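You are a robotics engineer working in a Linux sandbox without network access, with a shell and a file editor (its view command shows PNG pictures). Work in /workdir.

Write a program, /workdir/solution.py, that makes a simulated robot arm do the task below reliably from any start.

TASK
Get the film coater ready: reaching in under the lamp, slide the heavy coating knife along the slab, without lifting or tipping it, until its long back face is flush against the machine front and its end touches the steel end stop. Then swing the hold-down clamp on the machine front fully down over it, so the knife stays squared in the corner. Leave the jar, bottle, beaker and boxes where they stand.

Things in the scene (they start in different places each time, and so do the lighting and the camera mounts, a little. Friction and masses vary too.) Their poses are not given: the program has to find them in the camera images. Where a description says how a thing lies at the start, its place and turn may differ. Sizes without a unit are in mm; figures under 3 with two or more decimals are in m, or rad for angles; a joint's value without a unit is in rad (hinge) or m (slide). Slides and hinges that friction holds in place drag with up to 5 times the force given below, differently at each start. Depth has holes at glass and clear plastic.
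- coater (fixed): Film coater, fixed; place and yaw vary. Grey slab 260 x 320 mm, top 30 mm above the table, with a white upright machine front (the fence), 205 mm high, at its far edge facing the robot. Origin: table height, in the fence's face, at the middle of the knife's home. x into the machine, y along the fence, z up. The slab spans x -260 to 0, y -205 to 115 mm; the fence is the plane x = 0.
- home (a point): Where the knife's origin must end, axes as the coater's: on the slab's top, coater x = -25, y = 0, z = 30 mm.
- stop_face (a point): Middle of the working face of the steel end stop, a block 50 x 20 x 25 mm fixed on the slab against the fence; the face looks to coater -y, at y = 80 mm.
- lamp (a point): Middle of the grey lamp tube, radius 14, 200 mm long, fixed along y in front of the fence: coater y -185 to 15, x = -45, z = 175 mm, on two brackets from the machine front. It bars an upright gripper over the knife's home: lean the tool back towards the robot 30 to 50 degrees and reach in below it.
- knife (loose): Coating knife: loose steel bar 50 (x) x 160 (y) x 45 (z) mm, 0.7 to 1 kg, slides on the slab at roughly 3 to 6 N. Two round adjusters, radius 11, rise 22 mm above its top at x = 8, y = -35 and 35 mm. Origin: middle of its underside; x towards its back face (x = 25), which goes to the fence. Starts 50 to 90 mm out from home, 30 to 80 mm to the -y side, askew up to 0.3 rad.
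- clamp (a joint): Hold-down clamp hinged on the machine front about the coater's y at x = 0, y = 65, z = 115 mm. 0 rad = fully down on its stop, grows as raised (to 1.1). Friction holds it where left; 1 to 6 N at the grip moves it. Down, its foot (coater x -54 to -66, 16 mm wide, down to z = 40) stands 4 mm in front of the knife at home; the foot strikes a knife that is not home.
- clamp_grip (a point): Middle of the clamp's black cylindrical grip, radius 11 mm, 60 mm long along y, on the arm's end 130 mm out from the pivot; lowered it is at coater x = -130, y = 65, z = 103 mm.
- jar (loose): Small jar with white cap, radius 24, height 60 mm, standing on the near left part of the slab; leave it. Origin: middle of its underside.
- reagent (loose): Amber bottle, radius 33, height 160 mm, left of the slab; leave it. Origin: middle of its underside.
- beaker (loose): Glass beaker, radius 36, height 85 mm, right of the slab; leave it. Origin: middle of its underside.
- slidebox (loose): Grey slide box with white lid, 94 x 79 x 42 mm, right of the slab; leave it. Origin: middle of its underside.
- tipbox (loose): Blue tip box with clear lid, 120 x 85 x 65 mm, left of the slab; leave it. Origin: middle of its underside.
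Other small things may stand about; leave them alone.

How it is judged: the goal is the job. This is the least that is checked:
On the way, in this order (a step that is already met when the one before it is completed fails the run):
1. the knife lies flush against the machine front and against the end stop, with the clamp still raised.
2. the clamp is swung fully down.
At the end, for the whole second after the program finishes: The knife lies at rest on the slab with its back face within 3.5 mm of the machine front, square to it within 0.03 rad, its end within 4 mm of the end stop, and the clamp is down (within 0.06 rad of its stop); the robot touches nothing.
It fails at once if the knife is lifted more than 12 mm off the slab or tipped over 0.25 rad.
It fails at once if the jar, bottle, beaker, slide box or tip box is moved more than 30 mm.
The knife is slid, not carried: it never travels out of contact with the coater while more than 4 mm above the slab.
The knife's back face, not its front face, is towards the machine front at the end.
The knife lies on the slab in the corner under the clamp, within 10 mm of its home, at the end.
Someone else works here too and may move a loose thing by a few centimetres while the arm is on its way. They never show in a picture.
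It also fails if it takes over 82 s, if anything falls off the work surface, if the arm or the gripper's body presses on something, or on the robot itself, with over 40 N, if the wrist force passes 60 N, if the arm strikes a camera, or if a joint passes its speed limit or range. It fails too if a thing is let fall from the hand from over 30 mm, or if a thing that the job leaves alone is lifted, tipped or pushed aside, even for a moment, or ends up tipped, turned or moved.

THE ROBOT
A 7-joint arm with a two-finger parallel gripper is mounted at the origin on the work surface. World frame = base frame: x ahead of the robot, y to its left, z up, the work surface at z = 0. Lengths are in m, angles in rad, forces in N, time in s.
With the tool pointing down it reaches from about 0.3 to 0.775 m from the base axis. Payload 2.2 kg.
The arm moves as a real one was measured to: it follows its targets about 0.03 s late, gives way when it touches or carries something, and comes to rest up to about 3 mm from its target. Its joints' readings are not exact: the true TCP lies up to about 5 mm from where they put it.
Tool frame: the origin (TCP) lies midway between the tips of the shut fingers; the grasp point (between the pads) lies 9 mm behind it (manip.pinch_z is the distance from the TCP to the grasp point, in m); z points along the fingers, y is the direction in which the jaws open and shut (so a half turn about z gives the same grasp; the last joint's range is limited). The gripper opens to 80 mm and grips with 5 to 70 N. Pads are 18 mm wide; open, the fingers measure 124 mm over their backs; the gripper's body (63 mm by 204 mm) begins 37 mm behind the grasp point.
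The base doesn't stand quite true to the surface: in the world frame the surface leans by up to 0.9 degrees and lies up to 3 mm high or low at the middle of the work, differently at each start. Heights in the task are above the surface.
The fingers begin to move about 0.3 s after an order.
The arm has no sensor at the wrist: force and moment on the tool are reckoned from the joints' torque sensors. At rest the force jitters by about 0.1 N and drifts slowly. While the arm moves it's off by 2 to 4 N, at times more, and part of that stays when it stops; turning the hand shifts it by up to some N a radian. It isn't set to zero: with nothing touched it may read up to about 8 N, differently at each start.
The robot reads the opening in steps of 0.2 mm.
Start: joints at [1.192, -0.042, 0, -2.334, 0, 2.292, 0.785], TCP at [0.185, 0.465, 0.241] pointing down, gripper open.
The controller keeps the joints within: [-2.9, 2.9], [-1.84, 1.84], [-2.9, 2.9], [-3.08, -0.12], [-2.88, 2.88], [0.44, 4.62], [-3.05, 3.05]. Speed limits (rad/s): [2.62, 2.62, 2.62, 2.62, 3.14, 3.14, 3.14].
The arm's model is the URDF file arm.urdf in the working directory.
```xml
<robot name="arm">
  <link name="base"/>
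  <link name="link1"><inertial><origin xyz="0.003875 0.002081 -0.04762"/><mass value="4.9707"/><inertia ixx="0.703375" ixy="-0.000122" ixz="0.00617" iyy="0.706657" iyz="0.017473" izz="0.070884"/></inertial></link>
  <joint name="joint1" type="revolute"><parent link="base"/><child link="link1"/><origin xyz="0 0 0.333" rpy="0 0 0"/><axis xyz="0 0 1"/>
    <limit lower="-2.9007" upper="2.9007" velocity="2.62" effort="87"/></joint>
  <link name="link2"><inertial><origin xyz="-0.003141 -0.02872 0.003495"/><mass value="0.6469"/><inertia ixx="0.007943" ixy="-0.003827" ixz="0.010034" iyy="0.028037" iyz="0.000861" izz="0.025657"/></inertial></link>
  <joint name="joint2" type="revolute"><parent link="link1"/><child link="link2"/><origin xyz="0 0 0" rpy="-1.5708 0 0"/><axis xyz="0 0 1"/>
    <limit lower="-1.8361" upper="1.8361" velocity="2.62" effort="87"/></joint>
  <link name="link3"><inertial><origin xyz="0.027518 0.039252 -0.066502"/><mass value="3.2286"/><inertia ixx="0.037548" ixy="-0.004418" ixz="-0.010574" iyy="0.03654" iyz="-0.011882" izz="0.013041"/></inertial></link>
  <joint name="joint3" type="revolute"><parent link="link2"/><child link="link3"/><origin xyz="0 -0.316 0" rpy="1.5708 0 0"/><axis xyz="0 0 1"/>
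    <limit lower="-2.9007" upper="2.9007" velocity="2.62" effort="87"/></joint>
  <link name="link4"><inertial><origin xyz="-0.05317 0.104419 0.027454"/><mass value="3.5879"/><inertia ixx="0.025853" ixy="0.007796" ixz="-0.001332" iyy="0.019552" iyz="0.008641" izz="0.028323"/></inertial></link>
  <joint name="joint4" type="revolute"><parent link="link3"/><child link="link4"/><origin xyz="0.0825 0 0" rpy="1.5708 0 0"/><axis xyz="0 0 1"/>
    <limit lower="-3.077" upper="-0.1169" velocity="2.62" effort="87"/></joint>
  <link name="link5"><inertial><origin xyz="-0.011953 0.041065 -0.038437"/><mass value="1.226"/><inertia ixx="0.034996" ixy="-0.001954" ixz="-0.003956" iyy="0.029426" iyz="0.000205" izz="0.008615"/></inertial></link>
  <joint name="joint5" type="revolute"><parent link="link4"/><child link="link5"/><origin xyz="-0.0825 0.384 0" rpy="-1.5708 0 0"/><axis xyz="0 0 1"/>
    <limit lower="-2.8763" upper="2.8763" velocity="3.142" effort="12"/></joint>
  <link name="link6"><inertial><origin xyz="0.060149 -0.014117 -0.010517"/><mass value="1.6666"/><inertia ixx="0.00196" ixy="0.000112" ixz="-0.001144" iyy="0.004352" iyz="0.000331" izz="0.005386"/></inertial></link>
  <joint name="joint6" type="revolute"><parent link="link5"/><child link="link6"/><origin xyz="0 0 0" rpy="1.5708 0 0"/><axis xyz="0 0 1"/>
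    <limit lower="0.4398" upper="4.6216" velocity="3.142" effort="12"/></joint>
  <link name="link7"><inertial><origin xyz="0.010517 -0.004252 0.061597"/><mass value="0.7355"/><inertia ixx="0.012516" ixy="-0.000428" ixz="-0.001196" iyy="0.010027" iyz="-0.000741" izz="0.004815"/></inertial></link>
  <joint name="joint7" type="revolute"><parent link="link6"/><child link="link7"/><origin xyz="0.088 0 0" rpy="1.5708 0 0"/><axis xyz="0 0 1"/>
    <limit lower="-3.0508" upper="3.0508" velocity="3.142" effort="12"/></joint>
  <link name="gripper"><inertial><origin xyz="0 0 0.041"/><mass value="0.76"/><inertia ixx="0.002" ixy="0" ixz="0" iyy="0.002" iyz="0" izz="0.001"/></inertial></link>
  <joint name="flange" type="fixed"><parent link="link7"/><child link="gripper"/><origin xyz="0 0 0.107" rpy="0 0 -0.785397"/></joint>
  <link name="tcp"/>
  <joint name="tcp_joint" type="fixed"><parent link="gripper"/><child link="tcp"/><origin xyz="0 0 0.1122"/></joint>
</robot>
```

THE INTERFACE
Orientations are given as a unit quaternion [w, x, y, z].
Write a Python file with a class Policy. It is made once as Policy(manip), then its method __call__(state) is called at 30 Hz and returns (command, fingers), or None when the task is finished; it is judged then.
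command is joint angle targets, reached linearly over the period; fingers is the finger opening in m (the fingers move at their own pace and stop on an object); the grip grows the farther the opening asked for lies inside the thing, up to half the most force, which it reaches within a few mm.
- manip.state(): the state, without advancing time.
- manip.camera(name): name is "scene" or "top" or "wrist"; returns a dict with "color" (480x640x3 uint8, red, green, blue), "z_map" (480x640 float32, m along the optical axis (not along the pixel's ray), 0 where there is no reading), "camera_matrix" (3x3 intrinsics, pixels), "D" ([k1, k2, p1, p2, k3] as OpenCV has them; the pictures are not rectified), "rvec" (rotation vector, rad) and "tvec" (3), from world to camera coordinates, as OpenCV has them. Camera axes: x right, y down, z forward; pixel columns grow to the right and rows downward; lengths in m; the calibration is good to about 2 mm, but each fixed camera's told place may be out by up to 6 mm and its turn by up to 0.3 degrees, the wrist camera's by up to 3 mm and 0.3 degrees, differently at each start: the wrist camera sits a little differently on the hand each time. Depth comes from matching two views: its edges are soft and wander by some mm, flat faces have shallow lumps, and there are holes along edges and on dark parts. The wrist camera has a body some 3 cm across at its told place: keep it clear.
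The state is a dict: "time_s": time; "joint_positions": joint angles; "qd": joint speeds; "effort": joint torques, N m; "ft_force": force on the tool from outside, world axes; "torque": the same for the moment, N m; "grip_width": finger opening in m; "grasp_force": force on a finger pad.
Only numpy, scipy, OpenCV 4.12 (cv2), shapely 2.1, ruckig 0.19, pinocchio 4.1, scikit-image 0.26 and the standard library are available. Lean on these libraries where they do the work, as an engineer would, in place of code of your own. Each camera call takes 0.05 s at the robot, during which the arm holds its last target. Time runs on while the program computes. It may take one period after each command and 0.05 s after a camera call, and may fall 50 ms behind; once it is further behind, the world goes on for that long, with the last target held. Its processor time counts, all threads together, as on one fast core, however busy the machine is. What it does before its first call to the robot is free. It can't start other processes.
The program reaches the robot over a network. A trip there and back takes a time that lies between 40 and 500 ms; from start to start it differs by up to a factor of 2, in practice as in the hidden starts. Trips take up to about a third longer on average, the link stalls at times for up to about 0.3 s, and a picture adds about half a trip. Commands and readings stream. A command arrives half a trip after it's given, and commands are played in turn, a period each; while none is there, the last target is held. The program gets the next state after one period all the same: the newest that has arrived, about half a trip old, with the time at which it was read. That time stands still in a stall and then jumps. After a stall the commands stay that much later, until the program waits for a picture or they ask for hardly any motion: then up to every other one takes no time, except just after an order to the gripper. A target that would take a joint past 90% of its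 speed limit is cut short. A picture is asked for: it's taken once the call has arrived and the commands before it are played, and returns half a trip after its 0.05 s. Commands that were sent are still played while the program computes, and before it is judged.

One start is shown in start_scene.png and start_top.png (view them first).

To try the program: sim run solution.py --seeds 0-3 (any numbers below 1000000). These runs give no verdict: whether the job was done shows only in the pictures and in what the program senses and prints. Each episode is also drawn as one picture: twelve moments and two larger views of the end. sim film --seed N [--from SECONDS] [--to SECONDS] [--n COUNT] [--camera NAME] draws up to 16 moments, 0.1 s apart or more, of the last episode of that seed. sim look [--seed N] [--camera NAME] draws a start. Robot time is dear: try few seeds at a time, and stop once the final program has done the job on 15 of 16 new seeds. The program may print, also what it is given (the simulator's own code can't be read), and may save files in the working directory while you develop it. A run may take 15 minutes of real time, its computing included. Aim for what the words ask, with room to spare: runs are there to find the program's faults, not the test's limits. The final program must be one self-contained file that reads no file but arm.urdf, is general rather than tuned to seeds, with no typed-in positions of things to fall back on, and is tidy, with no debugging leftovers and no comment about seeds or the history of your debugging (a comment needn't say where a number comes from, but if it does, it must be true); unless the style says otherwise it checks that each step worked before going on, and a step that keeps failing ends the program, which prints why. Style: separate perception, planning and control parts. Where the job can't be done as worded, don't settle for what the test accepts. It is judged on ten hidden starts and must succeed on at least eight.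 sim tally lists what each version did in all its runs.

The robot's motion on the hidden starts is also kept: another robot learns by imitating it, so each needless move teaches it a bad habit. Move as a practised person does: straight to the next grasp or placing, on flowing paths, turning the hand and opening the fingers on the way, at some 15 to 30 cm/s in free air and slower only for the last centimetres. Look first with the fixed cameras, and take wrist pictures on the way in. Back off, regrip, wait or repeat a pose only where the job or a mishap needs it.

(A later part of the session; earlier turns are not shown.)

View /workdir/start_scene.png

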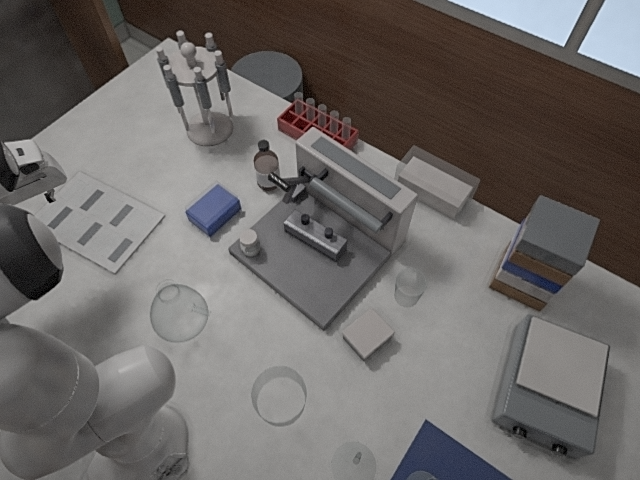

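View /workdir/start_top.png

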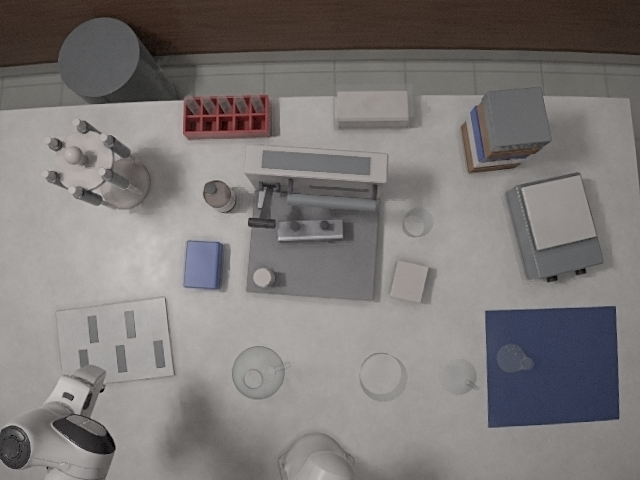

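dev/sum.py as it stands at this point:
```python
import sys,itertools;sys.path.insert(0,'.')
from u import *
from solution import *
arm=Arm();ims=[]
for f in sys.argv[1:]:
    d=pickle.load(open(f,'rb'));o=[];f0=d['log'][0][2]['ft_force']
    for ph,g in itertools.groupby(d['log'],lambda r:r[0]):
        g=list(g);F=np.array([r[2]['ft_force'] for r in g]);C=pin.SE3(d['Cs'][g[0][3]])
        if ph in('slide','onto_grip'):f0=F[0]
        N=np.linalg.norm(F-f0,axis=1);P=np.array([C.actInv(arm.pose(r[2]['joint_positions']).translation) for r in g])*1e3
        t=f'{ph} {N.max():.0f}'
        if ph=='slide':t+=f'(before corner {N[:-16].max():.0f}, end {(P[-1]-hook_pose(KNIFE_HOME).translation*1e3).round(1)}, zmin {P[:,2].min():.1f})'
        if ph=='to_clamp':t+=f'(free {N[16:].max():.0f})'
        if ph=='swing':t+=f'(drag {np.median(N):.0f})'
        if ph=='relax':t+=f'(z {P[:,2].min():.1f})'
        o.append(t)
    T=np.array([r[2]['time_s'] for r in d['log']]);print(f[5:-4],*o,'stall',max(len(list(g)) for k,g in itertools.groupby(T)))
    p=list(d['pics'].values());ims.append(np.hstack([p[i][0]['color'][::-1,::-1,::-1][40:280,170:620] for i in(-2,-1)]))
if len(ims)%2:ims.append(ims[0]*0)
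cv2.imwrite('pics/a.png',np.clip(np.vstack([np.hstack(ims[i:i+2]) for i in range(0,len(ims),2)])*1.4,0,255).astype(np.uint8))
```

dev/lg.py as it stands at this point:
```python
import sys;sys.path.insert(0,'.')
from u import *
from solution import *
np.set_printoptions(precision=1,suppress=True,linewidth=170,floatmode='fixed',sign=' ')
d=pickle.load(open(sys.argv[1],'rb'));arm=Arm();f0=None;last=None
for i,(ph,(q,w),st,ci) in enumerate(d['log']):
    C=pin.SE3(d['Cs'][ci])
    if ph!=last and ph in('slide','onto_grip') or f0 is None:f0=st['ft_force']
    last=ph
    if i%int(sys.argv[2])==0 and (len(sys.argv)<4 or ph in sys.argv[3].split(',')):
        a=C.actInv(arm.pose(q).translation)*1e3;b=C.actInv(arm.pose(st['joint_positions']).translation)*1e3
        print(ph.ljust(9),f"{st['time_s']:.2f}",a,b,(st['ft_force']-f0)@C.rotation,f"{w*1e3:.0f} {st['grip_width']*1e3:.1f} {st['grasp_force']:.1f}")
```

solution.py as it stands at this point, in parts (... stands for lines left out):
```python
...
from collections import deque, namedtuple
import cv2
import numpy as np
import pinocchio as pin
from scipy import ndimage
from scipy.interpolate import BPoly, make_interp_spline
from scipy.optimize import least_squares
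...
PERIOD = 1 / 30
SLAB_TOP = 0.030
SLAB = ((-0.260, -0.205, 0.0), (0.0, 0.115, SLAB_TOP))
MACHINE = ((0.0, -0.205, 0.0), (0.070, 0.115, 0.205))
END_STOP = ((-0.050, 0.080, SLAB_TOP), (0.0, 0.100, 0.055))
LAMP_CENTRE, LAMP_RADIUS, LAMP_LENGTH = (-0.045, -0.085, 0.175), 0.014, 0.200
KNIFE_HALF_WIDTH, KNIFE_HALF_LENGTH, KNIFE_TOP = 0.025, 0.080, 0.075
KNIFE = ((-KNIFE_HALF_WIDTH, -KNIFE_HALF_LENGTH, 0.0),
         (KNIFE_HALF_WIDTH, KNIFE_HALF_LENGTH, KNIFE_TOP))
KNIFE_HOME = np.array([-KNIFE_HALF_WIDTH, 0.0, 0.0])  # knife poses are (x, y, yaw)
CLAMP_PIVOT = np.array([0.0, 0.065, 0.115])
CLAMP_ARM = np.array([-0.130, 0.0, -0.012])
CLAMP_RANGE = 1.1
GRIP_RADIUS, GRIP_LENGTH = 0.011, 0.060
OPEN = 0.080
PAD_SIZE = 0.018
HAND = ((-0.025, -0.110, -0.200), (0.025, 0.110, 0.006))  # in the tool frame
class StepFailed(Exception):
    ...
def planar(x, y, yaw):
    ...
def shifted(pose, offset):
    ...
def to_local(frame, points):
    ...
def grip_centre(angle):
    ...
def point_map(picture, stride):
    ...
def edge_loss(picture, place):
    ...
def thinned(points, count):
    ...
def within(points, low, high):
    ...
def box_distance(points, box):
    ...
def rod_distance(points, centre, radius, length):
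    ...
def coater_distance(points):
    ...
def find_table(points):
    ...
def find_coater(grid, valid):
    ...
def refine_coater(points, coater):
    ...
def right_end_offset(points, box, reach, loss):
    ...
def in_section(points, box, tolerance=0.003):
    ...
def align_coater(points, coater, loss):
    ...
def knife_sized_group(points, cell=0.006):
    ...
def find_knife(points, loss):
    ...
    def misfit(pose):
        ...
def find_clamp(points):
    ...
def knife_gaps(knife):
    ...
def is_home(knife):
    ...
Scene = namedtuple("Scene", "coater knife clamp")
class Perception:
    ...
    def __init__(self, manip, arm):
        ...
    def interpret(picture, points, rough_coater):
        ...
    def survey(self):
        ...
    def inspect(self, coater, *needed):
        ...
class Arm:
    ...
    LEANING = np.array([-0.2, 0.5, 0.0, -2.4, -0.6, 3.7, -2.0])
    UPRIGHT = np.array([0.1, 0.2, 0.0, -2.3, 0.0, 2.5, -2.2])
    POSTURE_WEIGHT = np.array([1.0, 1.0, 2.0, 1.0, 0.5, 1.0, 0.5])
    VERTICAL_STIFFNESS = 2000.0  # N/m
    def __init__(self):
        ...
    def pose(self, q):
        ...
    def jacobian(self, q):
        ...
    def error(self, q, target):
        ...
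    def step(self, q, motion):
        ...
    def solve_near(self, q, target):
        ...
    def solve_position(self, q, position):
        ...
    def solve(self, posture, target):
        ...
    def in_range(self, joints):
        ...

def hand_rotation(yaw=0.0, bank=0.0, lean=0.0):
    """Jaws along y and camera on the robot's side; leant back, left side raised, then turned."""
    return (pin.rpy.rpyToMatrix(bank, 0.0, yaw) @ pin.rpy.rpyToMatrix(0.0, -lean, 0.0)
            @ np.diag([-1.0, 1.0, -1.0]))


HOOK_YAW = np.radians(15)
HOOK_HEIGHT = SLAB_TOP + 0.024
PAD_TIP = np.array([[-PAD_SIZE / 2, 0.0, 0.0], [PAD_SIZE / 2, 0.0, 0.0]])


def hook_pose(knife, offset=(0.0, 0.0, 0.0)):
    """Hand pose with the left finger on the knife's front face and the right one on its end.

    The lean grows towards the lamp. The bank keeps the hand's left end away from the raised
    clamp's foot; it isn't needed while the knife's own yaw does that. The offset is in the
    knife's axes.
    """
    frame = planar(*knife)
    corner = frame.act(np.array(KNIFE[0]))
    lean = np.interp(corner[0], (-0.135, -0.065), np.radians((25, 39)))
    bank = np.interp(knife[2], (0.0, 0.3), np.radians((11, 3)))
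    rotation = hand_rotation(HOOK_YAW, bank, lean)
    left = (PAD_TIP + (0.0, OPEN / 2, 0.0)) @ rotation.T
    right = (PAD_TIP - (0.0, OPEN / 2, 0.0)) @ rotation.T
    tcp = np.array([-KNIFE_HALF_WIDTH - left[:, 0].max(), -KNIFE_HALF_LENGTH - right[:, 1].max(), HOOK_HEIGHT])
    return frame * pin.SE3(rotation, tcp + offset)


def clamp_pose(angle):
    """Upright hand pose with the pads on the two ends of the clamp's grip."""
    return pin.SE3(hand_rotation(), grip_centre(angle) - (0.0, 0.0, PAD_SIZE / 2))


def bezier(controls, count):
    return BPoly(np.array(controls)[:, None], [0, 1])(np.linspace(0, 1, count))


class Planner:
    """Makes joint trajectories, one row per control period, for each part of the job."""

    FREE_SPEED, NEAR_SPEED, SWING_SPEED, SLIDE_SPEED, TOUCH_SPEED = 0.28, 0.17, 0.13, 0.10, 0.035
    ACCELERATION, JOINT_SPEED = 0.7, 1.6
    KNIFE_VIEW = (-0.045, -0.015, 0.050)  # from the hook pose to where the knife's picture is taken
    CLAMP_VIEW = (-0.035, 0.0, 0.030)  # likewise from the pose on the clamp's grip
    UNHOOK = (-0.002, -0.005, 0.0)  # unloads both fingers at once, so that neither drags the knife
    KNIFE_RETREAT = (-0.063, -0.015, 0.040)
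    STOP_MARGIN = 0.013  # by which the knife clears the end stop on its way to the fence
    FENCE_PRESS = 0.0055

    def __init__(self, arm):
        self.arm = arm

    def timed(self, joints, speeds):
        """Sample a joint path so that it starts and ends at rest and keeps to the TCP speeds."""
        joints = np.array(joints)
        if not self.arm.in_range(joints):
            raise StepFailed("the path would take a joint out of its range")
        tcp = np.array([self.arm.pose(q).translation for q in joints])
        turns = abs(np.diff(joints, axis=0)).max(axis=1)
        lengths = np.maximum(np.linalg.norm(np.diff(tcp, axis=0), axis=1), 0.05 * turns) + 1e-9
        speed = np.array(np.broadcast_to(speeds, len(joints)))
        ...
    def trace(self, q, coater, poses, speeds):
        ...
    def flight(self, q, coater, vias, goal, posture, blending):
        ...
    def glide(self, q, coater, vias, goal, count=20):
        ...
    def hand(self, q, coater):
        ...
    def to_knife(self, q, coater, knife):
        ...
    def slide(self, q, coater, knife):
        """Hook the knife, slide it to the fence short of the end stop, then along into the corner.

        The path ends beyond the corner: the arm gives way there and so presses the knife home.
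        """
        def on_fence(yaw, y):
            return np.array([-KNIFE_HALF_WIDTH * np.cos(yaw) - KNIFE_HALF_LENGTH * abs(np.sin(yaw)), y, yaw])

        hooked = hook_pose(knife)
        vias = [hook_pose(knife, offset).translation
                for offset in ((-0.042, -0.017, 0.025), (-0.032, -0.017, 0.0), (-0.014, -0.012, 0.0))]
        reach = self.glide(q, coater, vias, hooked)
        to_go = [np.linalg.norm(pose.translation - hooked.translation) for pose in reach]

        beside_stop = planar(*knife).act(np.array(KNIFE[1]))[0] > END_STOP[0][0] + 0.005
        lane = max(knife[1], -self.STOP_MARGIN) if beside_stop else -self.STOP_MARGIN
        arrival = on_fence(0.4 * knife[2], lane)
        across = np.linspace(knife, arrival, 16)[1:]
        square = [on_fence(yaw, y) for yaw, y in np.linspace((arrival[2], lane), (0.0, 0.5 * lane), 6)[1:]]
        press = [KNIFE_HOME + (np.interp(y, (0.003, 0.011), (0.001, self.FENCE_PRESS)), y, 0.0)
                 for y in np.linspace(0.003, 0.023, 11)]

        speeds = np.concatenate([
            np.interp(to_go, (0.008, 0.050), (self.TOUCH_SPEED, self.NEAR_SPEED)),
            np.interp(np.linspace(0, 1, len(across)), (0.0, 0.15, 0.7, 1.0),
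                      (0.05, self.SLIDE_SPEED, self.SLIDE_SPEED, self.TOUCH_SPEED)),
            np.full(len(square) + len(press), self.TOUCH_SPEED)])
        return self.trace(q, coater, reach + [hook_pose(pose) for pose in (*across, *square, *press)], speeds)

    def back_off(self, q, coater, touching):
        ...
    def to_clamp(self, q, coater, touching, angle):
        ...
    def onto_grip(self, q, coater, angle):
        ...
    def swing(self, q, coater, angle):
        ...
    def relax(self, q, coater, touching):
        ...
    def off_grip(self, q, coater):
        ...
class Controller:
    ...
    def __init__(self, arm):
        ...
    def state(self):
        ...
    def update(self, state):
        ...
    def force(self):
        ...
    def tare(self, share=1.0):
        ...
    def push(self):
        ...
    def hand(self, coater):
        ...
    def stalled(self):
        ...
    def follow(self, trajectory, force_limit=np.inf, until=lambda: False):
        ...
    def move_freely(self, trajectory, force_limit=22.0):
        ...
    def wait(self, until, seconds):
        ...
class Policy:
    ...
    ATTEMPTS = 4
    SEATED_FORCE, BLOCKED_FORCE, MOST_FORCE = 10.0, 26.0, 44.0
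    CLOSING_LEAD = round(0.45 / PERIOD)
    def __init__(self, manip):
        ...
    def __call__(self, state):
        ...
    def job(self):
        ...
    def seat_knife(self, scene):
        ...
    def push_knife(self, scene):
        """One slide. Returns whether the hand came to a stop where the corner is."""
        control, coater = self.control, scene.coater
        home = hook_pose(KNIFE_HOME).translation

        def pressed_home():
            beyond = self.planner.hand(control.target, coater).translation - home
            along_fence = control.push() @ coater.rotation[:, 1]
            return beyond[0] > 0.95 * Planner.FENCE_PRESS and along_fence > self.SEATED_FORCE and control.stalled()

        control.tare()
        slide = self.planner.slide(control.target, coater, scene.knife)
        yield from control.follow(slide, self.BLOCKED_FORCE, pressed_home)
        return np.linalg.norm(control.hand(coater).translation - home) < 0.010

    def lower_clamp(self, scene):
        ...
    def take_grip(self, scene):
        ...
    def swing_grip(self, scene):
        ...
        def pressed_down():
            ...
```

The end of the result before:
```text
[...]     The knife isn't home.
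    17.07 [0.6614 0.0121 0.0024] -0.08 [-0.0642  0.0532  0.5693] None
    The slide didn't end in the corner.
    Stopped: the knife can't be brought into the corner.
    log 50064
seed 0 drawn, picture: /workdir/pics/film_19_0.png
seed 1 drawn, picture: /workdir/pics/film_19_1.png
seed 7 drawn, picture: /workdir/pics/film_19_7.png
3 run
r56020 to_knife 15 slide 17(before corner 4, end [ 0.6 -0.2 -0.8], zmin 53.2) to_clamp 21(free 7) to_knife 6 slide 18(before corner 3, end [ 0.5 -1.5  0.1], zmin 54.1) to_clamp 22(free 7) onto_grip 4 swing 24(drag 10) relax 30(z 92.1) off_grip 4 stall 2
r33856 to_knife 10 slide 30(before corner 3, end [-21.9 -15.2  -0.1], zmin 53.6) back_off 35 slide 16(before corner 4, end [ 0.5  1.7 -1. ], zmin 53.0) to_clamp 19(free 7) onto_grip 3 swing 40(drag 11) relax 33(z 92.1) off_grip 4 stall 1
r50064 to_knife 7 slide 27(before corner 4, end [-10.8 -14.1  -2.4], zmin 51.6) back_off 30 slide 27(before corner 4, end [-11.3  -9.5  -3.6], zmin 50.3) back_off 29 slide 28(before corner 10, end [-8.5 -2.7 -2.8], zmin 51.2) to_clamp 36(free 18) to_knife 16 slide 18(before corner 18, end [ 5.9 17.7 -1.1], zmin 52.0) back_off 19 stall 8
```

```bash
cd /workdir; sim film --seed 7 --from 3.6 --to 6.6 --n 12 --camera wrist; ls -t pics | head -1; cp pics/$(ls -t pics | head -1) pics/view.png
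```

View /workdir/pics/view.png

```text
picture: /workdir/pics/part_0_7.png
part_0_7.png
```

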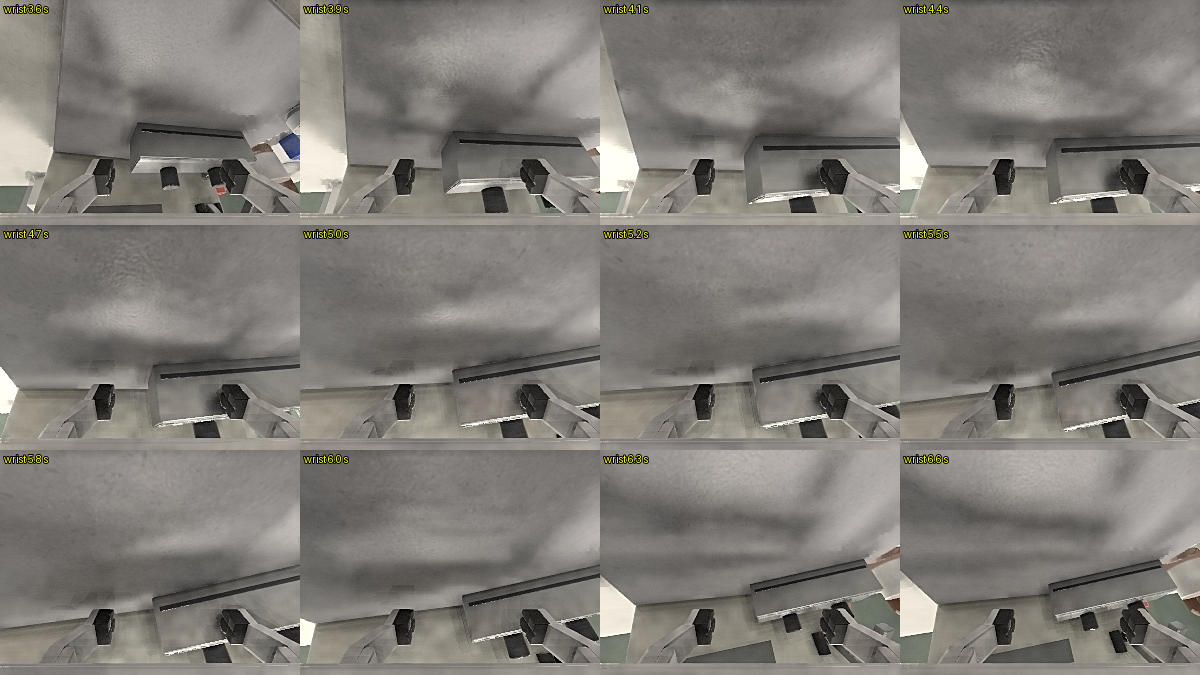

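```bash
cd /workdir; python3 - <<'E'
s=open('solution.py').read()
def rep(a,b):
    global s
    assert s.count(a)==1,a
    s=s.replace(a,b)
a=s.index("def hook_pose");b=s.index("def clamp_pose")
s=s[:a]+'''def hook_pose(knife, offset=(0.0, 0.0, 0.0)):
    """Hand pose with the left finger on the knife's front face and the right one on its end.

    The lean grows towards the lamp. The bank keeps the hand's left end away from the raised
    clamp's foot; it isn't needed while the knife's own yaw does that. On a knife turned far
    the hook is shallower, to keep the hand's right end off the fence. The offset is in the
    knife's axes.
    """
    frame = planar(*knife)
    corner = frame.act(np.array(KNIFE[0]))
    lean = np.interp(corner[0], (-0.135, -0.065), np.radians((25, 39)))
    bank = np.interp(knife[2], (0.0, 0.3), np.radians((11, 3)))
    yaw = np.interp(knife[2], (0.25, 0.40), np.radians((15, 5)))
    rotation = hand_rotation(yaw, bank, lean)
    left = (PAD_TIP + (0.0, OPEN / 2, 0.0)) @ rotation.T
    right = (PAD_TIP - (0.0, OPEN / 2, 0.0)) @ rotation.T
    tcp = np.array([-KNIFE_HALF_WIDTH - left[:, 0].max(), -KNIFE_HALF_LENGTH - right[:, 1].max(), HOOK_HEIGHT])
    return frame * pin.SE3(rotation, tcp + offset)


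def on_fence(y, yaw):
    """The pose of a knife that touches the fence with its leading corner."""
    return np.array([-KNIFE_HALF_WIDTH * np.cos(yaw) - KNIFE_HALF_LENGTH * abs(np.sin(yaw)), y, yaw])


def on_end_stop(y):
    """The pose of a knife that lies with one end on the fence and the other on the end stop's front."""
    stop_x, stop_y, _ = END_STOP[0]
    return on_fence(y, np.arcsin(-stop_x / (stop_y + KNIFE_HALF_LENGTH - y)))


def knife_route(knife):
    """Knife poses that lead to the fence, ending to the right of the end stop.

    A knife that overlaps the stop is pressed against it, so that the pad can drag it past.
    """
    corner_x, corner_y, _ = planar(*knife).act(np.array(KNIFE[1])) - END_STOP[0]
    if corner_x > 0.012:
        return np.linspace(knife, on_fence(max(knife[1], -STOP_MARGIN), 0.4 * knife[2]), 16)[1:]
    if corner_y < -0.003:
        return np.linspace(knife, on_fence(-STOP_MARGIN, 0.4 * knife[2]), 16)[1:]
    caught, free = (on_end_stop(y) + (FENCE_PRESS, 0.0, 0.0) for y in (knife[1], -STOP_MARGIN))
    return np.vstack([np.linspace(knife, caught, 8)[1:], np.linspace(caught, free, 8)[1:]])


'''+s[b:]
rep('''        def on_fence(yaw, y):
            return np.array([-KNIFE_HALF_WIDTH * np.cos(yaw) - KNIFE_HALF_LENGTH * abs(np.sin(yaw)), y, yaw])

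''','')
a=s.index("        beside_stop =");b=s.index("        press = [")
s=s[:a]+'''        across = knife_route(knife)
        _, lane, askew = across[-1]
        square = [on_fence(y, yaw) for y, yaw in np.linspace((lane, askew), (0.5 * lane, 0.0), 6)[1:]]
'''+s[b:]
rep('''    STOP_MARGIN = 0.013  # by which the knife clears the end stop on its way to the fence
    FENCE_PRESS = 0.0055
''','')
rep("HOOK_YAW = np.radians(15)\n",'''STOP_MARGIN = 0.013  # by which the knife clears the end stop on its way to the fence
FENCE_PRESS = 0.0055  # how far the hand aims into a knife that can go no farther
''')
s=s.replace("self.FENCE_PRESS","FENCE_PRESS").replace("Planner.FENCE_PRESS","FENCE_PRESS")
rep("translation - home) < 0.010","translation - home) < 0.008")
open('solution.py','w').write(s)
E
OMP_NUM_THREADS=1 python3 dev/clear.py 100 dist | awk '/^\(/ && $4<10 || /^\[ 0/'
cat solution.py dev/tail.py dev/fault.py > dev/faulty.py; sim run dev/faulty.py --seeds 7;  python3 dev/sum.py data/r50064.pkl
```

```text
('slide', 'box', 'fence') 6 [ 0.6   0.1  -0.17 -0.11 -0.    0.06  1.05] 0.77
('slide', 'box', 'lamp') 5 [ 0.59 -0.07 -0.14 -0.07 -0.    0.28  0.96] 0.64
('slide', 'box', 'clamp') 6 [ 0.59 -0.04  0.03 -0.09 -0.01 -0.29  0.65] 0.56
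('slide', 'fing', 'slab') 8 [ 0.67  0.11  0.14 -0.11 -0.07 -0.29  0.92] 0.9
('back', 'wrist', 'flask') 8 [ 0.59  0.11 -0.18 -0.14 -0.08  0.01  0.62] 0.46
('back', 'box', 'clamp') 9 [ 0.6   0.07 -0.16 -0.09 -0.07  0.11  0.64] 0.0
('back', 'fing', 'slab') 8 [ 0.67  0.11  0.14 -0.11 -0.07 -0.29  0.92] 0.0
('toclamp', 'wrist', 'flask') 9 [ 0.59  0.11 -0.18 -0.14 -0.08  0.01  0.62] 0.23
('toclamp', 'box', 'clamp') 9 [ 0.6   0.07 -0.16 -0.09 -0.07  0.11  0.64] 0.0
('toclamp', 'fing', 'slab') 8 [ 0.67  0.11  0.14 -0.11 -0.07 -0.29  0.92] 0.0
seed 7: ran (20.97 s, 0.19 s of it while the program computed)
  peaks (forces smoothed over 0.04 s; joint_speed as a share of its limit): {'wrist_N': 40.55, 'joint_speed': 0.57}
  printed:
    0.16 [ 0.6577  0.0071 -0.    ] -0.065 [-0.1023 -0.0386  0.2089] 0.875
    3.39 [0.6598 0.0085 0.0016] -0.077 [-0.1026 -0.0372  0.1908] None
    The slide didn't end in the corner.
    6.61 [0.6593 0.0111 0.0011] -0.078 [-0.0531  0.0204  0.3856] None
    The slide didn't end in the corner.
    10.01 [0.6593 0.0114 0.0011] -0.078 [-0.0548  0.0275  0.4117] None
    The slide didn't end in the corner.
    14.19 [0.6593 0.0115 0.0011] -0.078 [-0.0598  0.044   0.492 ] None
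    19.54 [0.6566 0.0127 0.0011] -0.073 [-0.0694  0.064   0.669 ] 0.875
    The knife isn't home.
    Stopped: the knife can't be brought into the corner.
    log 50064
seed 7 drawn, picture: /workdir/pics/film_20_7.png
1 run
r50064 to_knife 7 slide 27(before corner 7, end [-10.8 -14.1  -2.4], zmin 51.6) back_off 31 slide 27(before corner 8, end [-11.5 -12.3  -3.4], zmin 50.6) back_off 28 slide 27(before corner 6, end [-10.2  -5.7  -2.9], zmin 51.0) back_off 39 slide 27(before corner 14, end [-5.5  2.2 -2.6], zmin 51.4) to_clamp 29(free 5) stall 8
```

```bash
cd /workdir; python3 dev/lg.py data/r50064.pkl 2 slide,back_off | sed -n 20,135p | cut -c1-90; sim film --seed 7 --from 6.7 --to 10 --n 12 --camera wrist;  cp pics/$(ls -t pics | head -1) pics/view.png
```

View /workdir/pics/view.png

```text
slide     4.69 [-78.9 -85.0  54.0] [-86.9 -93.1  55.2] [-2.0 -0.5  1.6] 80 80.0 0.8
slide     4.76 [-74.2 -80.6  54.0] [-83.4 -90.6  55.2] [-2.3 -1.8  1.7] 80 80.0 0.7
slide     4.83 [-69.4 -76.1  54.0] [-78.3 -86.7  54.8] [-1.8 -1.0  2.8] 80 80.0 0.7
slide     4.90 [-64.6 -71.6  54.0] [-73.4 -82.0  54.6] [-1.7 -1.8  1.5] 80 80.0 0.6
slide     4.97 [-59.9 -67.3  54.0] [-68.7 -76.7  54.1] [-1.4 -2.1  1.4] 80 80.0 0.6
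slide     5.03 [-56.0 -63.5  54.0] [-64.4 -71.5  53.6] [-0.9 -2.0  1.8] 80 80.0 0.7
slide     5.09 [-52.9 -60.6  54.0] [-61.1 -67.2  53.5] [-1.8 -0.8  1.9] 80 80.0 0.6
slide     5.17 [-50.6 -58.2  54.0] [-58.1 -62.4  53.2] [-6.1  0.7  2.3] 80 80.0 2.1
slide     5.22 [-49.2 -56.1  54.0] [-56.5 -59.2  53.3] [-7.6  1.0  1.1] 80 80.0 2.6
slide     5.29 [-48.3 -53.9  54.0] [-55.3 -57.2  52.9] [-18.9  -6.0   8.0] 80 80.0 9.8
slide     5.36 [-47.6 -51.7  54.0] [-55.8 -57.3  52.6] [-17.8  -3.1   5.7] 80 80.0 8.0
slide     5.42 [-47.0 -49.4  54.0] [-56.7 -57.1  52.0] [-21.6  -6.3   6.9] 80 80.0 11.0
slide     5.49 [-46.6 -47.2  54.0] [-57.7 -57.0  51.6] [-24.6  -9.0   7.4] 80 80.0 12.7
back_off  5.57 [-47.6 -48.2  53.8] [-58.5 -56.6  51.5] [-26.5 -11.6   7.5] 80 80.0 13.9
back_off  5.62 [-49.8 -50.5  53.5] [-58.9 -55.6  51.5] [-25.8 -11.7   7.5] 80 80.0 13.6
back_off  5.69 [-54.1 -54.6  53.3] [-59.1 -54.3  51.4] [-23.4  -9.9   7.7] 80 80.0 12.8
back_off  5.77 [-61.0 -60.3  53.8] [-59.3 -54.4  51.4] [-15.8  -3.6   3.6] 80 80.0 8.0
back_off  5.83 [-69.7 -66.1  55.8] [-59.7 -54.8  51.4] [-7.4  2.2 -0.0] 80 80.0 3.1
back_off  5.89 [-79.2 -70.7  59.5] [-60.4 -56.9  51.9] [ 1.1  3.3  0.7] 80 80.0 0.0
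back_off  5.96 [-88.6 -73.9  64.6] [-64.0 -63.4  53.8] [ 0.9  0.8  1.0] 80 80.0 0.0
back_off  6.03 [-97.9 -75.9  70.8] [-73.9 -70.7  56.6] [ 0.8 -0.4  1.1] 80 80.0 0.0
back_off  6.10 [-106.5  -76.8   77.3] [-87.6 -76.7  62.6] [-1.5 -1.3  1.5] 80 80.0 0.0
back_off  6.17 [-113.5  -77.1   83.0] [-97.8 -79.0  69.8] [-0.5 -0.2  0.5] 80 80.0 0.0
back_off  6.22 [-118.1  -77.1   87.0] [-104.9  -78.9   76.5] [-1.0  0.6  1.3] 80 80.0 0.0
back_off  6.30 [-121.0  -77.0   89.6] [-112.5  -77.5   84.1] [-1.9  0.7  3.0] 80 80.0 0.0
back_off  6.37 [-122.6  -76.9   91.0] [-117.6  -77.0   88.4] [-2.1  1.3  3.1] 80 80.0 0.0
back_off  6.42 [-123.1  -76.9   91.5] [-120.6  -77.1   90.4] [-1.7  0.9  3.2] 80 80.0 0.0
slide     6.65 [-121.1  -78.5   91.0] [-122.1  -79.8   91.5] [ 1.1  0.4  0.2] 80 80.0 0.0
slide     6.72 [-118.6  -76.6   89.6] [-122.1  -79.8   91.5] [ 0.9  0.2 -0.0] 80 80.0 0.0
slide     6.78 [-114.6  -73.7   87.1] [-121.8  -79.2   91.6] [ 0.2 -0.2 -0.2] 80 80.0 0.0
slide     6.85 [-108.6  -69.4   82.6] [-120.1  -77.4   91.0] [ 0.1 -0.5  0.2] 80 80.0 0.0
slide     6.92 [-101.4  -64.4   76.5] [-116.3  -74.5   88.6] [-0.1 -0.9 -0.1] 80 80.0 0.0
slide     6.97 [-94.3 -59.4  70.1] [-111.0  -70.5   84.8] [-0.8 -1.5  0.1] 80 80.0 0.0
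slide     7.05 [-88.1 -54.8  64.4] [-102.5  -63.8   77.4] [ 0.1 -0.5 -1.6] 80 80.0 0.0
slide     7.12 [-82.8 -50.7  60.3] [-94.7 -57.5  69.6] [ 1.7 -0.7 -1.2] 80 80.0 0.0
slide     7.18 [-78.4 -46.8  57.5] [-87.9 -52.3  62.8] [ 0.8  1.0 -2.1] 80 80.0 0.0
slide     7.24 [-74.9 -43.3  55.8] [-83.0 -49.0  58.8] [ 0.5  0.5 -1.9] 80 80.0 0.0
slide     7.32 [-72.1 -40.2  54.9] [-77.8 -45.9  56.4] [ 1.0  0.6 -2.0] 80 80.0 0.0
slide     7.38 [-69.9 -37.6  54.4] [-74.8 -43.3  55.8] [ 0.1  0.2 -1.1] 80 80.0 0.0
slide     7.44 [-68.2 -35.3  54.2] [-72.1 -40.2  55.5] [ 1.0  0.9 -1.5] 80 80.0 0.0
slide     7.52 [-66.8 -33.2  54.1] [-69.7 -37.0  55.3] [-0.0  0.4 -1.3] 80 80.0 0.0
slide     7.58 [-65.5 -31.2  54.0] [-68.3 -35.0  55.0] [ 0.5 -0.1 -1.2] 80 80.0 0.0
slide     7.64 [-64.2 -29.3  54.0] [-67.0 -33.1  54.8] [ 1.3  0.2 -1.0] 80 80.0 0.0
slide     7.71 [-61.9 -28.1  54.0] [-66.0 -31.4  54.6] [ 0.6 -0.0 -0.5] 80 80.0 0.0
slide     7.78 [-58.8 -29.1  54.0] [-64.9 -29.8  54.7] [ 0.4  0.1 -1.0] 80 80.0 0.0
slide     7.84 [-56.2 -33.3  54.0] [-63.0 -28.3  54.7] [ 0.5  0.3 -1.6] 80 80.0 0.0
slide     7.92 [-55.0 -39.6  54.0] [-60.9 -27.9  54.4] [-6.9  0.3  1.8] 80 80.0 3.6
slide     7.97 [-54.1 -45.6  54.0] [-60.4 -29.3  54.4] [-5.1  4.2 -0.4] 80 80.0 1.9
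slide     8.05 [-53.3 -50.6  54.0] [-57.8 -37.4  53.9] [-0.2  1.0 -2.7] 80 80.0 0.6
slide     8.11 [-52.7 -54.6  54.0] [-54.9 -46.7  54.1] [ 0.3 -0.8 -2.9] 80 80.0 0.0
slide     8.18 [-52.3 -57.7  54.0] [-53.1 -55.8  54.5] [ 0.4 -2.7 -3.4] 80 80.0 0.0
slide     8.25 [-52.7 -58.8  54.0] [-53.3 -59.2  54.4] [-0.1 -2.7 -3.9] 80 80.0 0.0
slide     8.31 [-53.0 -58.2  54.0] [-53.4 -59.8  54.1] [ 0.1 -2.8 -3.4] 80 80.0 0.0
slide     8.38 [-52.6 -56.6  54.1] [-53.3 -59.3  54.1] [ 1.0 -2.0 -3.4] 80 80.0 0.0
slide     8.45 [-51.5 -55.1  54.1] [-52.9 -58.6  54.3] [ 0.7 -2.0 -3.3] 80 80.0 0.0
slide     8.51 [-50.3 -53.6  54.1] [-52.1 -58.2  54.7] [-0.3 -2.1 -2.2] 80 80.0 0.3
slide     8.57 [-49.2 -52.2  54.1] [-52.1 -57.7  53.4] [-7.3 -6.2  1.7] 80 80.0 4.7
slide     8.65 [-48.0 -50.7  54.1] [-54.0 -57.7  52.4] [-10.7  -7.2  -0.2] 80 80.0 6.0
slide     8.72 [-47.1 -49.0  54.0] [-55.5 -57.5  51.7] [-16.1  -9.7   0.9] 80 80.0 9.6
slide     8.78 [-46.6 -47.0  54.0] [-57.0 -56.9  51.0] [-20.3 -11.4   2.4] 80 80.0 11.8
slide     8.85 [-46.3 -44.6  54.0] [-58.1 -55.9  50.6] [-22.9 -12.0   2.2] 80 80.0 13.3
back_off  8.91 [-46.7 -44.0  53.9] [-58.5 -54.5  50.6] [-23.1 -12.5   2.2] 80 80.0 13.6
back_off  8.98 [-48.0 -45.4  53.6] [-58.7 -51.9  50.6] [-25.2 -12.2   3.4] 80 80.0 14.8
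back_off  9.05 [-51.1 -48.7  53.2] [-58.9 -50.8  50.5] [-23.8 -10.4   3.1] 80 80.0 13.8
back_off  9.12 [-56.7 -53.8  52.9] [-59.1 -50.9  50.5] [-18.5  -5.9  -0.1] 80 80.0 10.2
back_off  9.18 [-64.5 -59.9  53.8] [-59.4 -51.2  50.5] [-11.9  -0.9  -3.0] 80 80.0 6.2
back_off  9.25 [-73.6 -65.5  56.3] [-60.1 -52.3  50.6] [-0.8  3.3 -3.9] 80 80.0 0.5
back_off  9.31 [-83.1 -69.6  60.5] [-61.1 -56.6  51.9] [ 2.1  1.9 -3.4] 80 80.0 0.0
back_off  9.38 [-92.6 -72.4  66.0] [-67.6 -64.4  54.0] [ 1.6 -0.5 -3.8] 80 80.0 0.0
back_off  9.44 [-101.7  -73.9   72.4] [-79.1 -70.9  57.5] [-0.1 -0.6 -2.4] 80 80.0 0.0
back_off  9.52 [-109.9  -74.6   78.8] [-92.2 -75.1  64.3] [-1.4 -0.4 -1.9] 80 80.0 0.0
back_off  9.58 [-115.9  -74.8   83.8] [-101.3  -76.3   71.8] [ 0.1  1.4 -2.1] 80 80.0 0.0
back_off  9.64 [-119.8  -74.7   87.3] [-107.9  -75.8   78.4] [ 0.3  1.1 -0.3] 80 80.0 0.0
back_off  9.71 [-122.1  -74.6   89.3] [-114.4  -75.0   84.5] [-0.5  0.0 -0.2] 80 80.0 0.0
back_off  9.78 [-123.3  -74.5   90.4] [-119.2  -74.8   88.3] [-0.8 -0.3 -1.0] 80 80.0 0.0
slide     9.84 [-122.7  -74.2   90.3] [-121.8  -75.2   89.9] [ 0.0  0.0  0.0] 80 80.0 0.0
slide     10.07 [-121.0  -72.8   89.4] [-123.0  -75.0   90.3] [ 0.6  0.3 -0.3] 80 80.0 0.0
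slide     10.13 [-117.7  -70.3   87.7] [-123.0  -74.7   90.4] [ 0.5  0.4 -0.6] 80 80.0 0.0
slide     10.21 [-112.7  -66.6   84.5] [-122.0  -73.4   90.4] [-0.4 -0.2 -1.0] 80 80.0 0.0
slide     10.27 [-105.9  -61.5   79.4] [-119.9  -71.5   89.5] [-0.3  0.5 -0.6] 80 80.0 0.0
slide     10.33 [-98.5 -56.2  73.2] [-115.7  -68.1   86.9] [-0.0 -0.9 -0.5] 80 80.0 0.0
slide     10.40 [-91.8 -51.2  67.1] [-109.2  -63.0   82.3] [-0.9  0.2 -0.4] 80 80.0 0.0
slide     10.47 [-86.1 -46.6  62.2] [-100.4  -55.8   74.6] [ 0.1  2.2 -0.8] 80 80.0 0.0
slide     10.54 [-81.3 -42.5  58.8] [-92.8 -49.5  67.2] [ 0.3  1.7 -2.1] 80 80.0 0.0
slide     10.60 [-77.4 -38.7  56.6] [-87.0 -45.3  61.7] [ 0.9  1.1 -2.1] 80 80.0 0.0
slide     10.68 [-74.3 -35.3  55.3] [-81.1 -41.3  57.4] [ 1.8  0.8 -1.1] 80 80.0 0.0
slide     10.73 [-71.9 -32.4  54.6] [-77.8 -38.6  56.0] [ 0.7 -0.7 -1.7] 80 80.0 0.0
slide     10.81 [-70.0 -29.8  54.3] [-74.4 -35.3  55.6] [ 0.2 -0.3 -0.6] 80 80.0 0.0
slide     10.87 [-68.5 -27.6  54.1] [-72.2 -32.8  55.6] [ 0.3 -0.2 -1.0] 80 80.0 0.0
slide     10.93 [-67.2 -25.6  54.1] [-70.2 -30.1  55.3] [ 1.4  1.1 -0.1] 80 80.0 0.0
slide     11.00 [-66.1 -23.5  54.0] [-68.8 -27.7  54.9] [ 1.4  1.7 -1.3] 80 80.0 0.0
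slide     11.07 [-64.5 -21.9  54.0] [-67.6 -25.5  54.6] [ 1.2  1.3 -1.3] 80 80.0 0.0
slide     11.14 [-61.6 -21.4  54.0] [-66.6 -23.8  54.6] [ 1.3  0.8 -1.5] 80 80.0 0.0
slide     11.21 [-58.7 -24.1  54.0] [-65.4 -22.4  54.7] [ 0.8  0.8 -1.4] 80 80.0 0.0
slide     11.28 [-56.8 -29.6  54.0] [-63.1 -21.7  54.8] [-2.2  0.4 -0.7] 80 80.0 1.9
slide     11.33 [-55.8 -36.0  54.0] [-62.1 -21.8  54.4] [-5.8  0.8  1.9] 80 80.0 3.5
slide     11.37 [-54.8 -42.0  54.0] [-62.0 -22.3  54.3] [-4.7  3.1  0.4] 80 80.0 2.4
slide     11.37 [-54.0 -47.3  54.0] [-62.0 -22.3  54.3] [-4.7  3.1  0.4] 80 80.0 2.4
slide     11.37 [-53.3 -51.6  54.0] [-62.0 -22.3  54.3] [-4.7  3.1  0.4] 80 80.0 2.4
slide     11.37 [-52.7 -55.1  54.0] [-62.0 -22.3  54.3] [-4.7  3.1  0.4] 80 80.0 2.4
slide     11.67 [-52.3 -57.9  54.0] [-56.0 -38.6  54.3] [ 1.8 -1.7 -1.5] 80 80.0 0.3
slide     11.73 [-52.7 -58.8  54.0] [-56.1 -36.8  53.8] [ 0.1 -0.7 -0.3] 80 80.0 1.2
slide     11.80 [-53.0 -58.1  54.0] [-55.6 -40.4  54.2] [ 1.0  1.2 -1.3] 80 80.0 0.0
slide     11.88 [-52.5 -56.5  54.1] [-53.9 -49.8  54.7] [ 0.6  0.4 -2.3] 80 80.0 0.0
slide     11.93 [-51.4 -55.0  54.1] [-53.1 -56.1  54.7] [ 1.0 -1.5 -2.1] 80 80.0 0.0
slide     11.93 [-50.2 -53.5  54.1] [-53.1 -56.1  54.7] [ 1.0 -1.5 -2.1] 80 80.0 0.0
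slide     12.07 [-49.1 -52.0  54.1] [-53.6 -61.0  54.0] [ 1.0 -1.1 -2.0] 80 80.0 0.0
slide     12.13 [-47.9 -50.5  54.1] [-53.5 -59.5  53.9] [ 1.7 -0.0 -2.1] 80 80.0 0.0
slide     12.21 [-47.1 -48.8  54.0] [-52.6 -57.8  54.5] [ 1.7 -0.4 -1.7] 80 80.0 0.0
slide     12.27 [-46.6 -46.8  54.0] [-50.7 -57.3  54.5] [ 1.6 -1.1 -1.3] 80 80.0 1.1
slide     12.33 [-46.3 -44.4  54.0] [-51.3 -56.7  53.2] [-6.5 -4.6  2.9] 80 80.0 4.8
slide     12.40 [-46.1 -42.1  54.0] [-53.0 -56.8  52.6] [-10.2  -5.7   0.6] 80 80.0 5.7
slide     12.47 [-45.6 -39.9  54.0] [-54.5 -56.5  51.9] [-16.3  -8.2   2.7] 80 80.0 9.2
slide     12.54 [-44.7 -37.8  54.0] [-56.0 -55.8  51.2] [-19.5  -9.6   3.4] 80 80.0 11.0
slide     12.60 [-43.6 -35.8  54.0] [-56.7 -54.5  51.0] [-20.4  -9.8   3.6] 80 80.0 11.7
slide     12.68 [-42.4 -33.7  54.0] [-56.9 -52.0  51.1] [-21.2  -9.2   5.0] 80 80.0 12.7
picture: /workdir/pics/part_1_7.png
```

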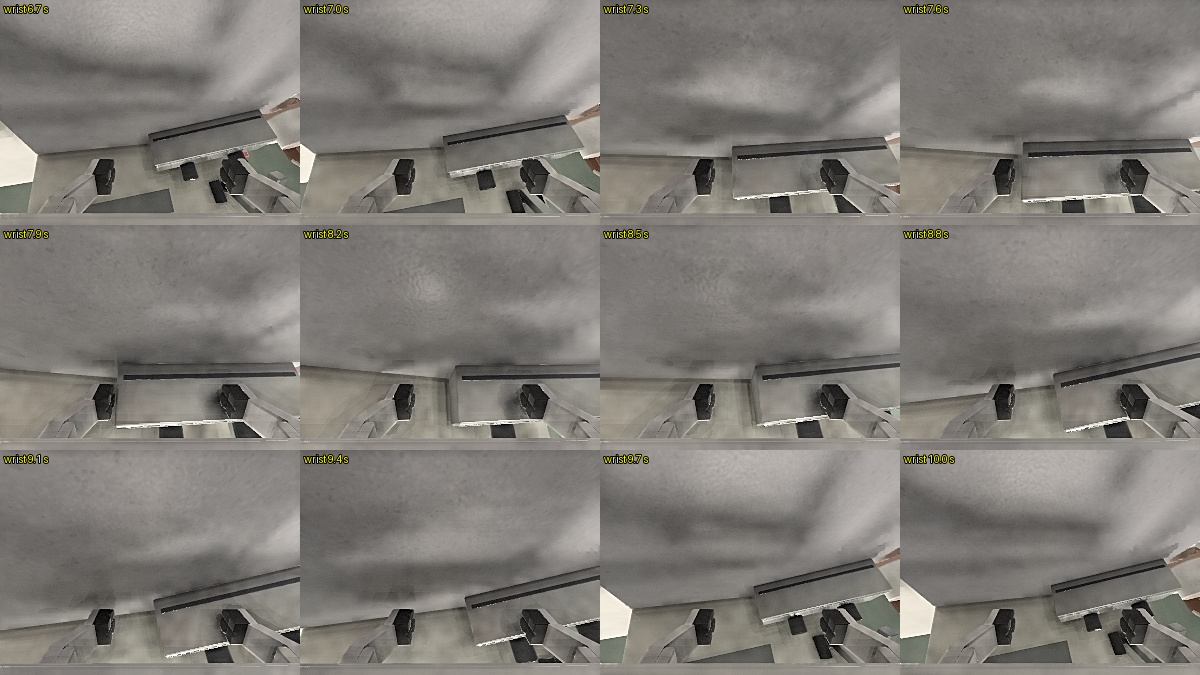

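```bash
cd /workdir; python3 - <<'E'
s=open('solution.py').read()
def rep(a,b):
    global s
    assert s.count(a)==1,a
    s=s.replace(a,b)
a=s.index("def on_end_stop");b=s.index("def clamp_pose")
s=s[:a]+'''def stop_overlap(knife):
    """How far the knife's far left corner lies beyond the end stop's near corner, in x and y."""
    return (planar(*knife).act(np.array(KNIFE[1])) - END_STOP[0])[:2]


def catches_on_stop(knife):
    past_front, past_face = stop_overlap(knife)
    return past_face > (0.005 if past_front > 0.005 else -0.003)


def direct_route(knife):
    """Knife poses that lead straight to the fence, to the right of the end stop."""
    lane = max(knife[1], -STOP_MARGIN) if stop_overlap(knife)[0] > 0.005 else -STOP_MARGIN
    return np.linspace(knife, on_fence(lane, 0.4 * knife[2]), 16)[1:]


def dragging_route(knife):
    """Knife poses that press it on the end stop's front, so that the pad can drag it past."""
    stop_x, stop_y, _ = END_STOP[0]

    def pressed(y):
        leaning_on_stop = np.arcsin(-stop_x / (stop_y + KNIFE_HALF_LENGTH - np.clip(y, 0.0, 0.05)))
        return on_fence(y, leaning_on_stop - 0.13)

    caught, free = pressed(knife[1] - 0.004), pressed(-2 * STOP_MARGIN)
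    return np.vstack([np.linspace(knife, caught, 8)[1:], np.linspace(caught, free, 8)[1:]])


'''+s[b:]
rep('''        across = knife_route(knife)
''','''        if catches_on_stop(knife):
            across, speed = dragging_route(knife), self.TOUCH_SPEED
        else:
            across, speed = direct_route(knife), self.SLIDE_SPEED
''')
rep('''            np.interp(np.linspace(0, 1, len(across)), (0.0, 0.15, 0.7, 1.0),
                      (0.05, self.SLIDE_SPEED, self.SLIDE_SPEED, self.TOUCH_SPEED)),
''','''            np.interp(np.linspace(0, 1, len(across)), (0.0, 0.15, 0.7, 1.0), (0.05, speed, speed, self.TOUCH_SPEED)),
''')
rep("how far the hand aims into a knife that can go no farther","how far the hand aims into a knife that is flush with the fence")
open('solution.py','w').write(s)
E
OMP_NUM_THREADS=1 python3 dev/clear.py 100 dist | awk '/^\(/ && $4<8 || /^\[ 0/'
cat solution.py dev/tail.py dev/fault.py > dev/faulty.py; sim run dev/faulty.py --seeds 7;  python3 dev/sum.py data/r50064.pkl; python3 dev/lg.py data/r50064.pkl 3 slide,back_off | sed -n 40,75p | cut -c1-90
```

```text
('slide', 'box', 'clamp') 4 [ 0.59 -0.04  0.03 -0.09 -0.01 -0.29  0.65] 0.62
seed 7: ran (22.72 s, 0.16 s of it while the program computed)
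  peaks (forces smoothed over 0.04 s; joint_speed as a share of its limit): {'wrist_N': 28.81, 'joint_speed': 0.72}
  printed:
    0.16 [ 0.6577  0.0071 -0.    ] -0.065 [-0.1023 -0.0386  0.2089] 0.875
    3.35 [0.6598 0.0085 0.0016] -0.077 [-0.1026 -0.0372  0.1908] None
    The slide didn't end in the corner.
    6.57 [0.6594 0.0111 0.0012] -0.078 [-0.0532  0.0205  0.3858] None
    12.85 [0.6565 0.0121 0.001 ] -0.073 [-0.0249  0.0007 -0.0012] 0.875
    The fingers missed the clamp's grip.
    16.77 [0.6572 0.0116 0.0018] -0.072 [-0.0253  0.0029 -0.0046] 0.87
    The clamp is still 0.87 rad up.
    21.39 [0.6567 0.0126 0.0012] -0.074 [-0.0249  0.      0.004 ] -0.0
    Done: knife 0.2 mm from the fence and -0.0 mm from the end stop, clamp at -0.000 rad.
    log 50064
seed 7 drawn, picture: /workdir/pics/film_21_7.png
1 run
r50064 to_knife 7 slide 27(before corner 4, end [-10.8 -14.1  -2.4], zmin 51.6) back_off 30 slide 15(before corner 10, end [ 1.3  0.5 -1. ], zmin 52.5) to_clamp 19(free 9) onto_grip 3 relax 3(z 215.0) off_grip 5 onto_grip 2 swing 20(drag 6) relax 20(z 91.3) off_grip 3 stall 8
slide     7.47 [-66.9 -33.1  54.1] [-70.1 -37.3  55.3] [ 1.2  0.7 -1.1] 80 80.0 0.0
slide     7.57 [-65.0 -30.1  54.0] [-67.9 -34.2  54.9] [ 0.9 -0.7 -0.9] 80 80.0 0.0
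slide     7.67 [-62.5 -28.2  54.0] [-66.2 -31.5  54.6] [ 1.6 -0.2 -0.5] 80 80.0 0.0
slide     7.78 [-58.8 -28.5  54.0] [-64.3 -28.8  54.7] [ 0.9 -0.2 -0.6] 80 80.0 0.0
slide     7.87 [-55.8 -29.2  54.0] [-61.7 -27.2  54.5] [-2.1 -1.8  0.6] 80 80.0 2.3
slide     7.97 [-54.0 -30.8  54.0] [-60.7 -27.5  54.3] [-5.0  0.7  0.1] 80 80.0 2.5
slide     8.07 [-53.6 -33.8  54.0] [-60.0 -28.2  53.4] [-7.8  2.4 -0.2] 80 80.0 4.1
slide     8.17 [-53.5 -37.3  54.0] [-59.8 -30.3  52.9] [-9.7  1.5 -0.7] 80 80.2 4.4
slide     8.28 [-53.5 -40.8  54.0] [-59.6 -33.1  53.0] [-8.7  1.1 -1.9] 80 80.2 4.1
slide     8.38 [-53.4 -44.3  54.0] [-59.3 -36.2  53.1] [-7.3  0.9 -1.7] 80 80.2 3.8
slide     8.47 [-53.3 -47.8  54.0] [-58.9 -40.6  53.1] [-7.1  0.5 -1.1] 80 80.2 3.7
slide     8.57 [-53.2 -51.3  54.0] [-58.5 -44.3  53.0] [-6.9 -0.1 -0.4] 80 80.2 3.5
slide     8.68 [-53.1 -54.8  54.0] [-58.1 -47.8  53.0] [-6.9  0.5 -1.0] 80 80.0 3.4
slide     8.78 [-53.0 -58.3  54.0] [-57.9 -50.9  53.0] [-6.0  0.6 -1.2] 80 80.0 3.2
slide     8.87 [-53.0 -61.8  54.0] [-56.4 -55.1  53.3] [-0.7  0.2 -3.7] 80 80.0 0.9
slide     8.97 [-52.9 -65.3  54.0] [-53.4 -60.8  54.3] [ 0.9  0.2 -2.3] 80 80.0 0.5
slide     9.07 [-52.8 -68.8  54.0] [-53.3 -64.0  54.2] [ 0.9  0.5 -2.7] 80 80.0 0.0
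slide     9.17 [-52.5 -70.7  54.0] [-53.0 -67.6  54.3] [ 0.9  0.6 -2.7] 80 80.0 0.0
slide     9.28 [-51.5 -68.5  54.0] [-52.8 -71.3  54.3] [ 0.9 -0.9 -2.6] 80 80.0 0.0
slide     9.38 [-50.3 -65.2  54.0] [-51.8 -72.2  54.4] [-2.7 -2.3 -3.7] 80 80.0 1.8
slide     9.47 [-49.1 -61.9  54.0] [-51.5 -68.8  53.0] [-2.3 -1.9 -1.2] 80 80.0 1.0
slide     9.57 [-47.9 -58.6  54.0] [-49.9 -64.0  52.6] [-1.4  0.3 -2.8] 80 80.0 0.8
slide     9.67 [-47.0 -55.3  54.0] [-48.5 -60.6  52.5] [-1.1 -1.7 -1.8] 80 80.0 1.0
slide     9.78 [-46.6 -51.9  54.0] [-47.5 -57.7  52.5] [-1.5 -2.3 -1.6] 80 80.0 0.8
slide     9.87 [-46.3 -48.4  54.0] [-47.0 -54.3  52.7] [-0.7 -2.2 -1.1] 80 80.0 0.8
slide     9.97 [-46.1 -44.9  54.0] [-46.7 -50.2  53.1] [-0.3 -1.7 -1.2] 80 80.0 0.8
slide     10.07 [-45.9 -41.4  54.0] [-46.4 -47.3  53.2] [-0.2 -1.8 -0.7] 80 80.0 0.8
slide     10.18 [-44.9 -38.2  54.0] [-46.2 -43.7  53.2] [-0.8 -2.0 -2.0] 80 80.0 1.1
slide     10.27 [-43.2 -35.1  54.0] [-46.0 -42.9  53.1] [-2.5 -5.7 -1.7] 80 80.0 3.1
slide     10.38 [-41.8 -32.0  54.0] [-45.7 -42.5  53.0] [-7.2 -9.3  0.7] 80 80.0 4.8
```

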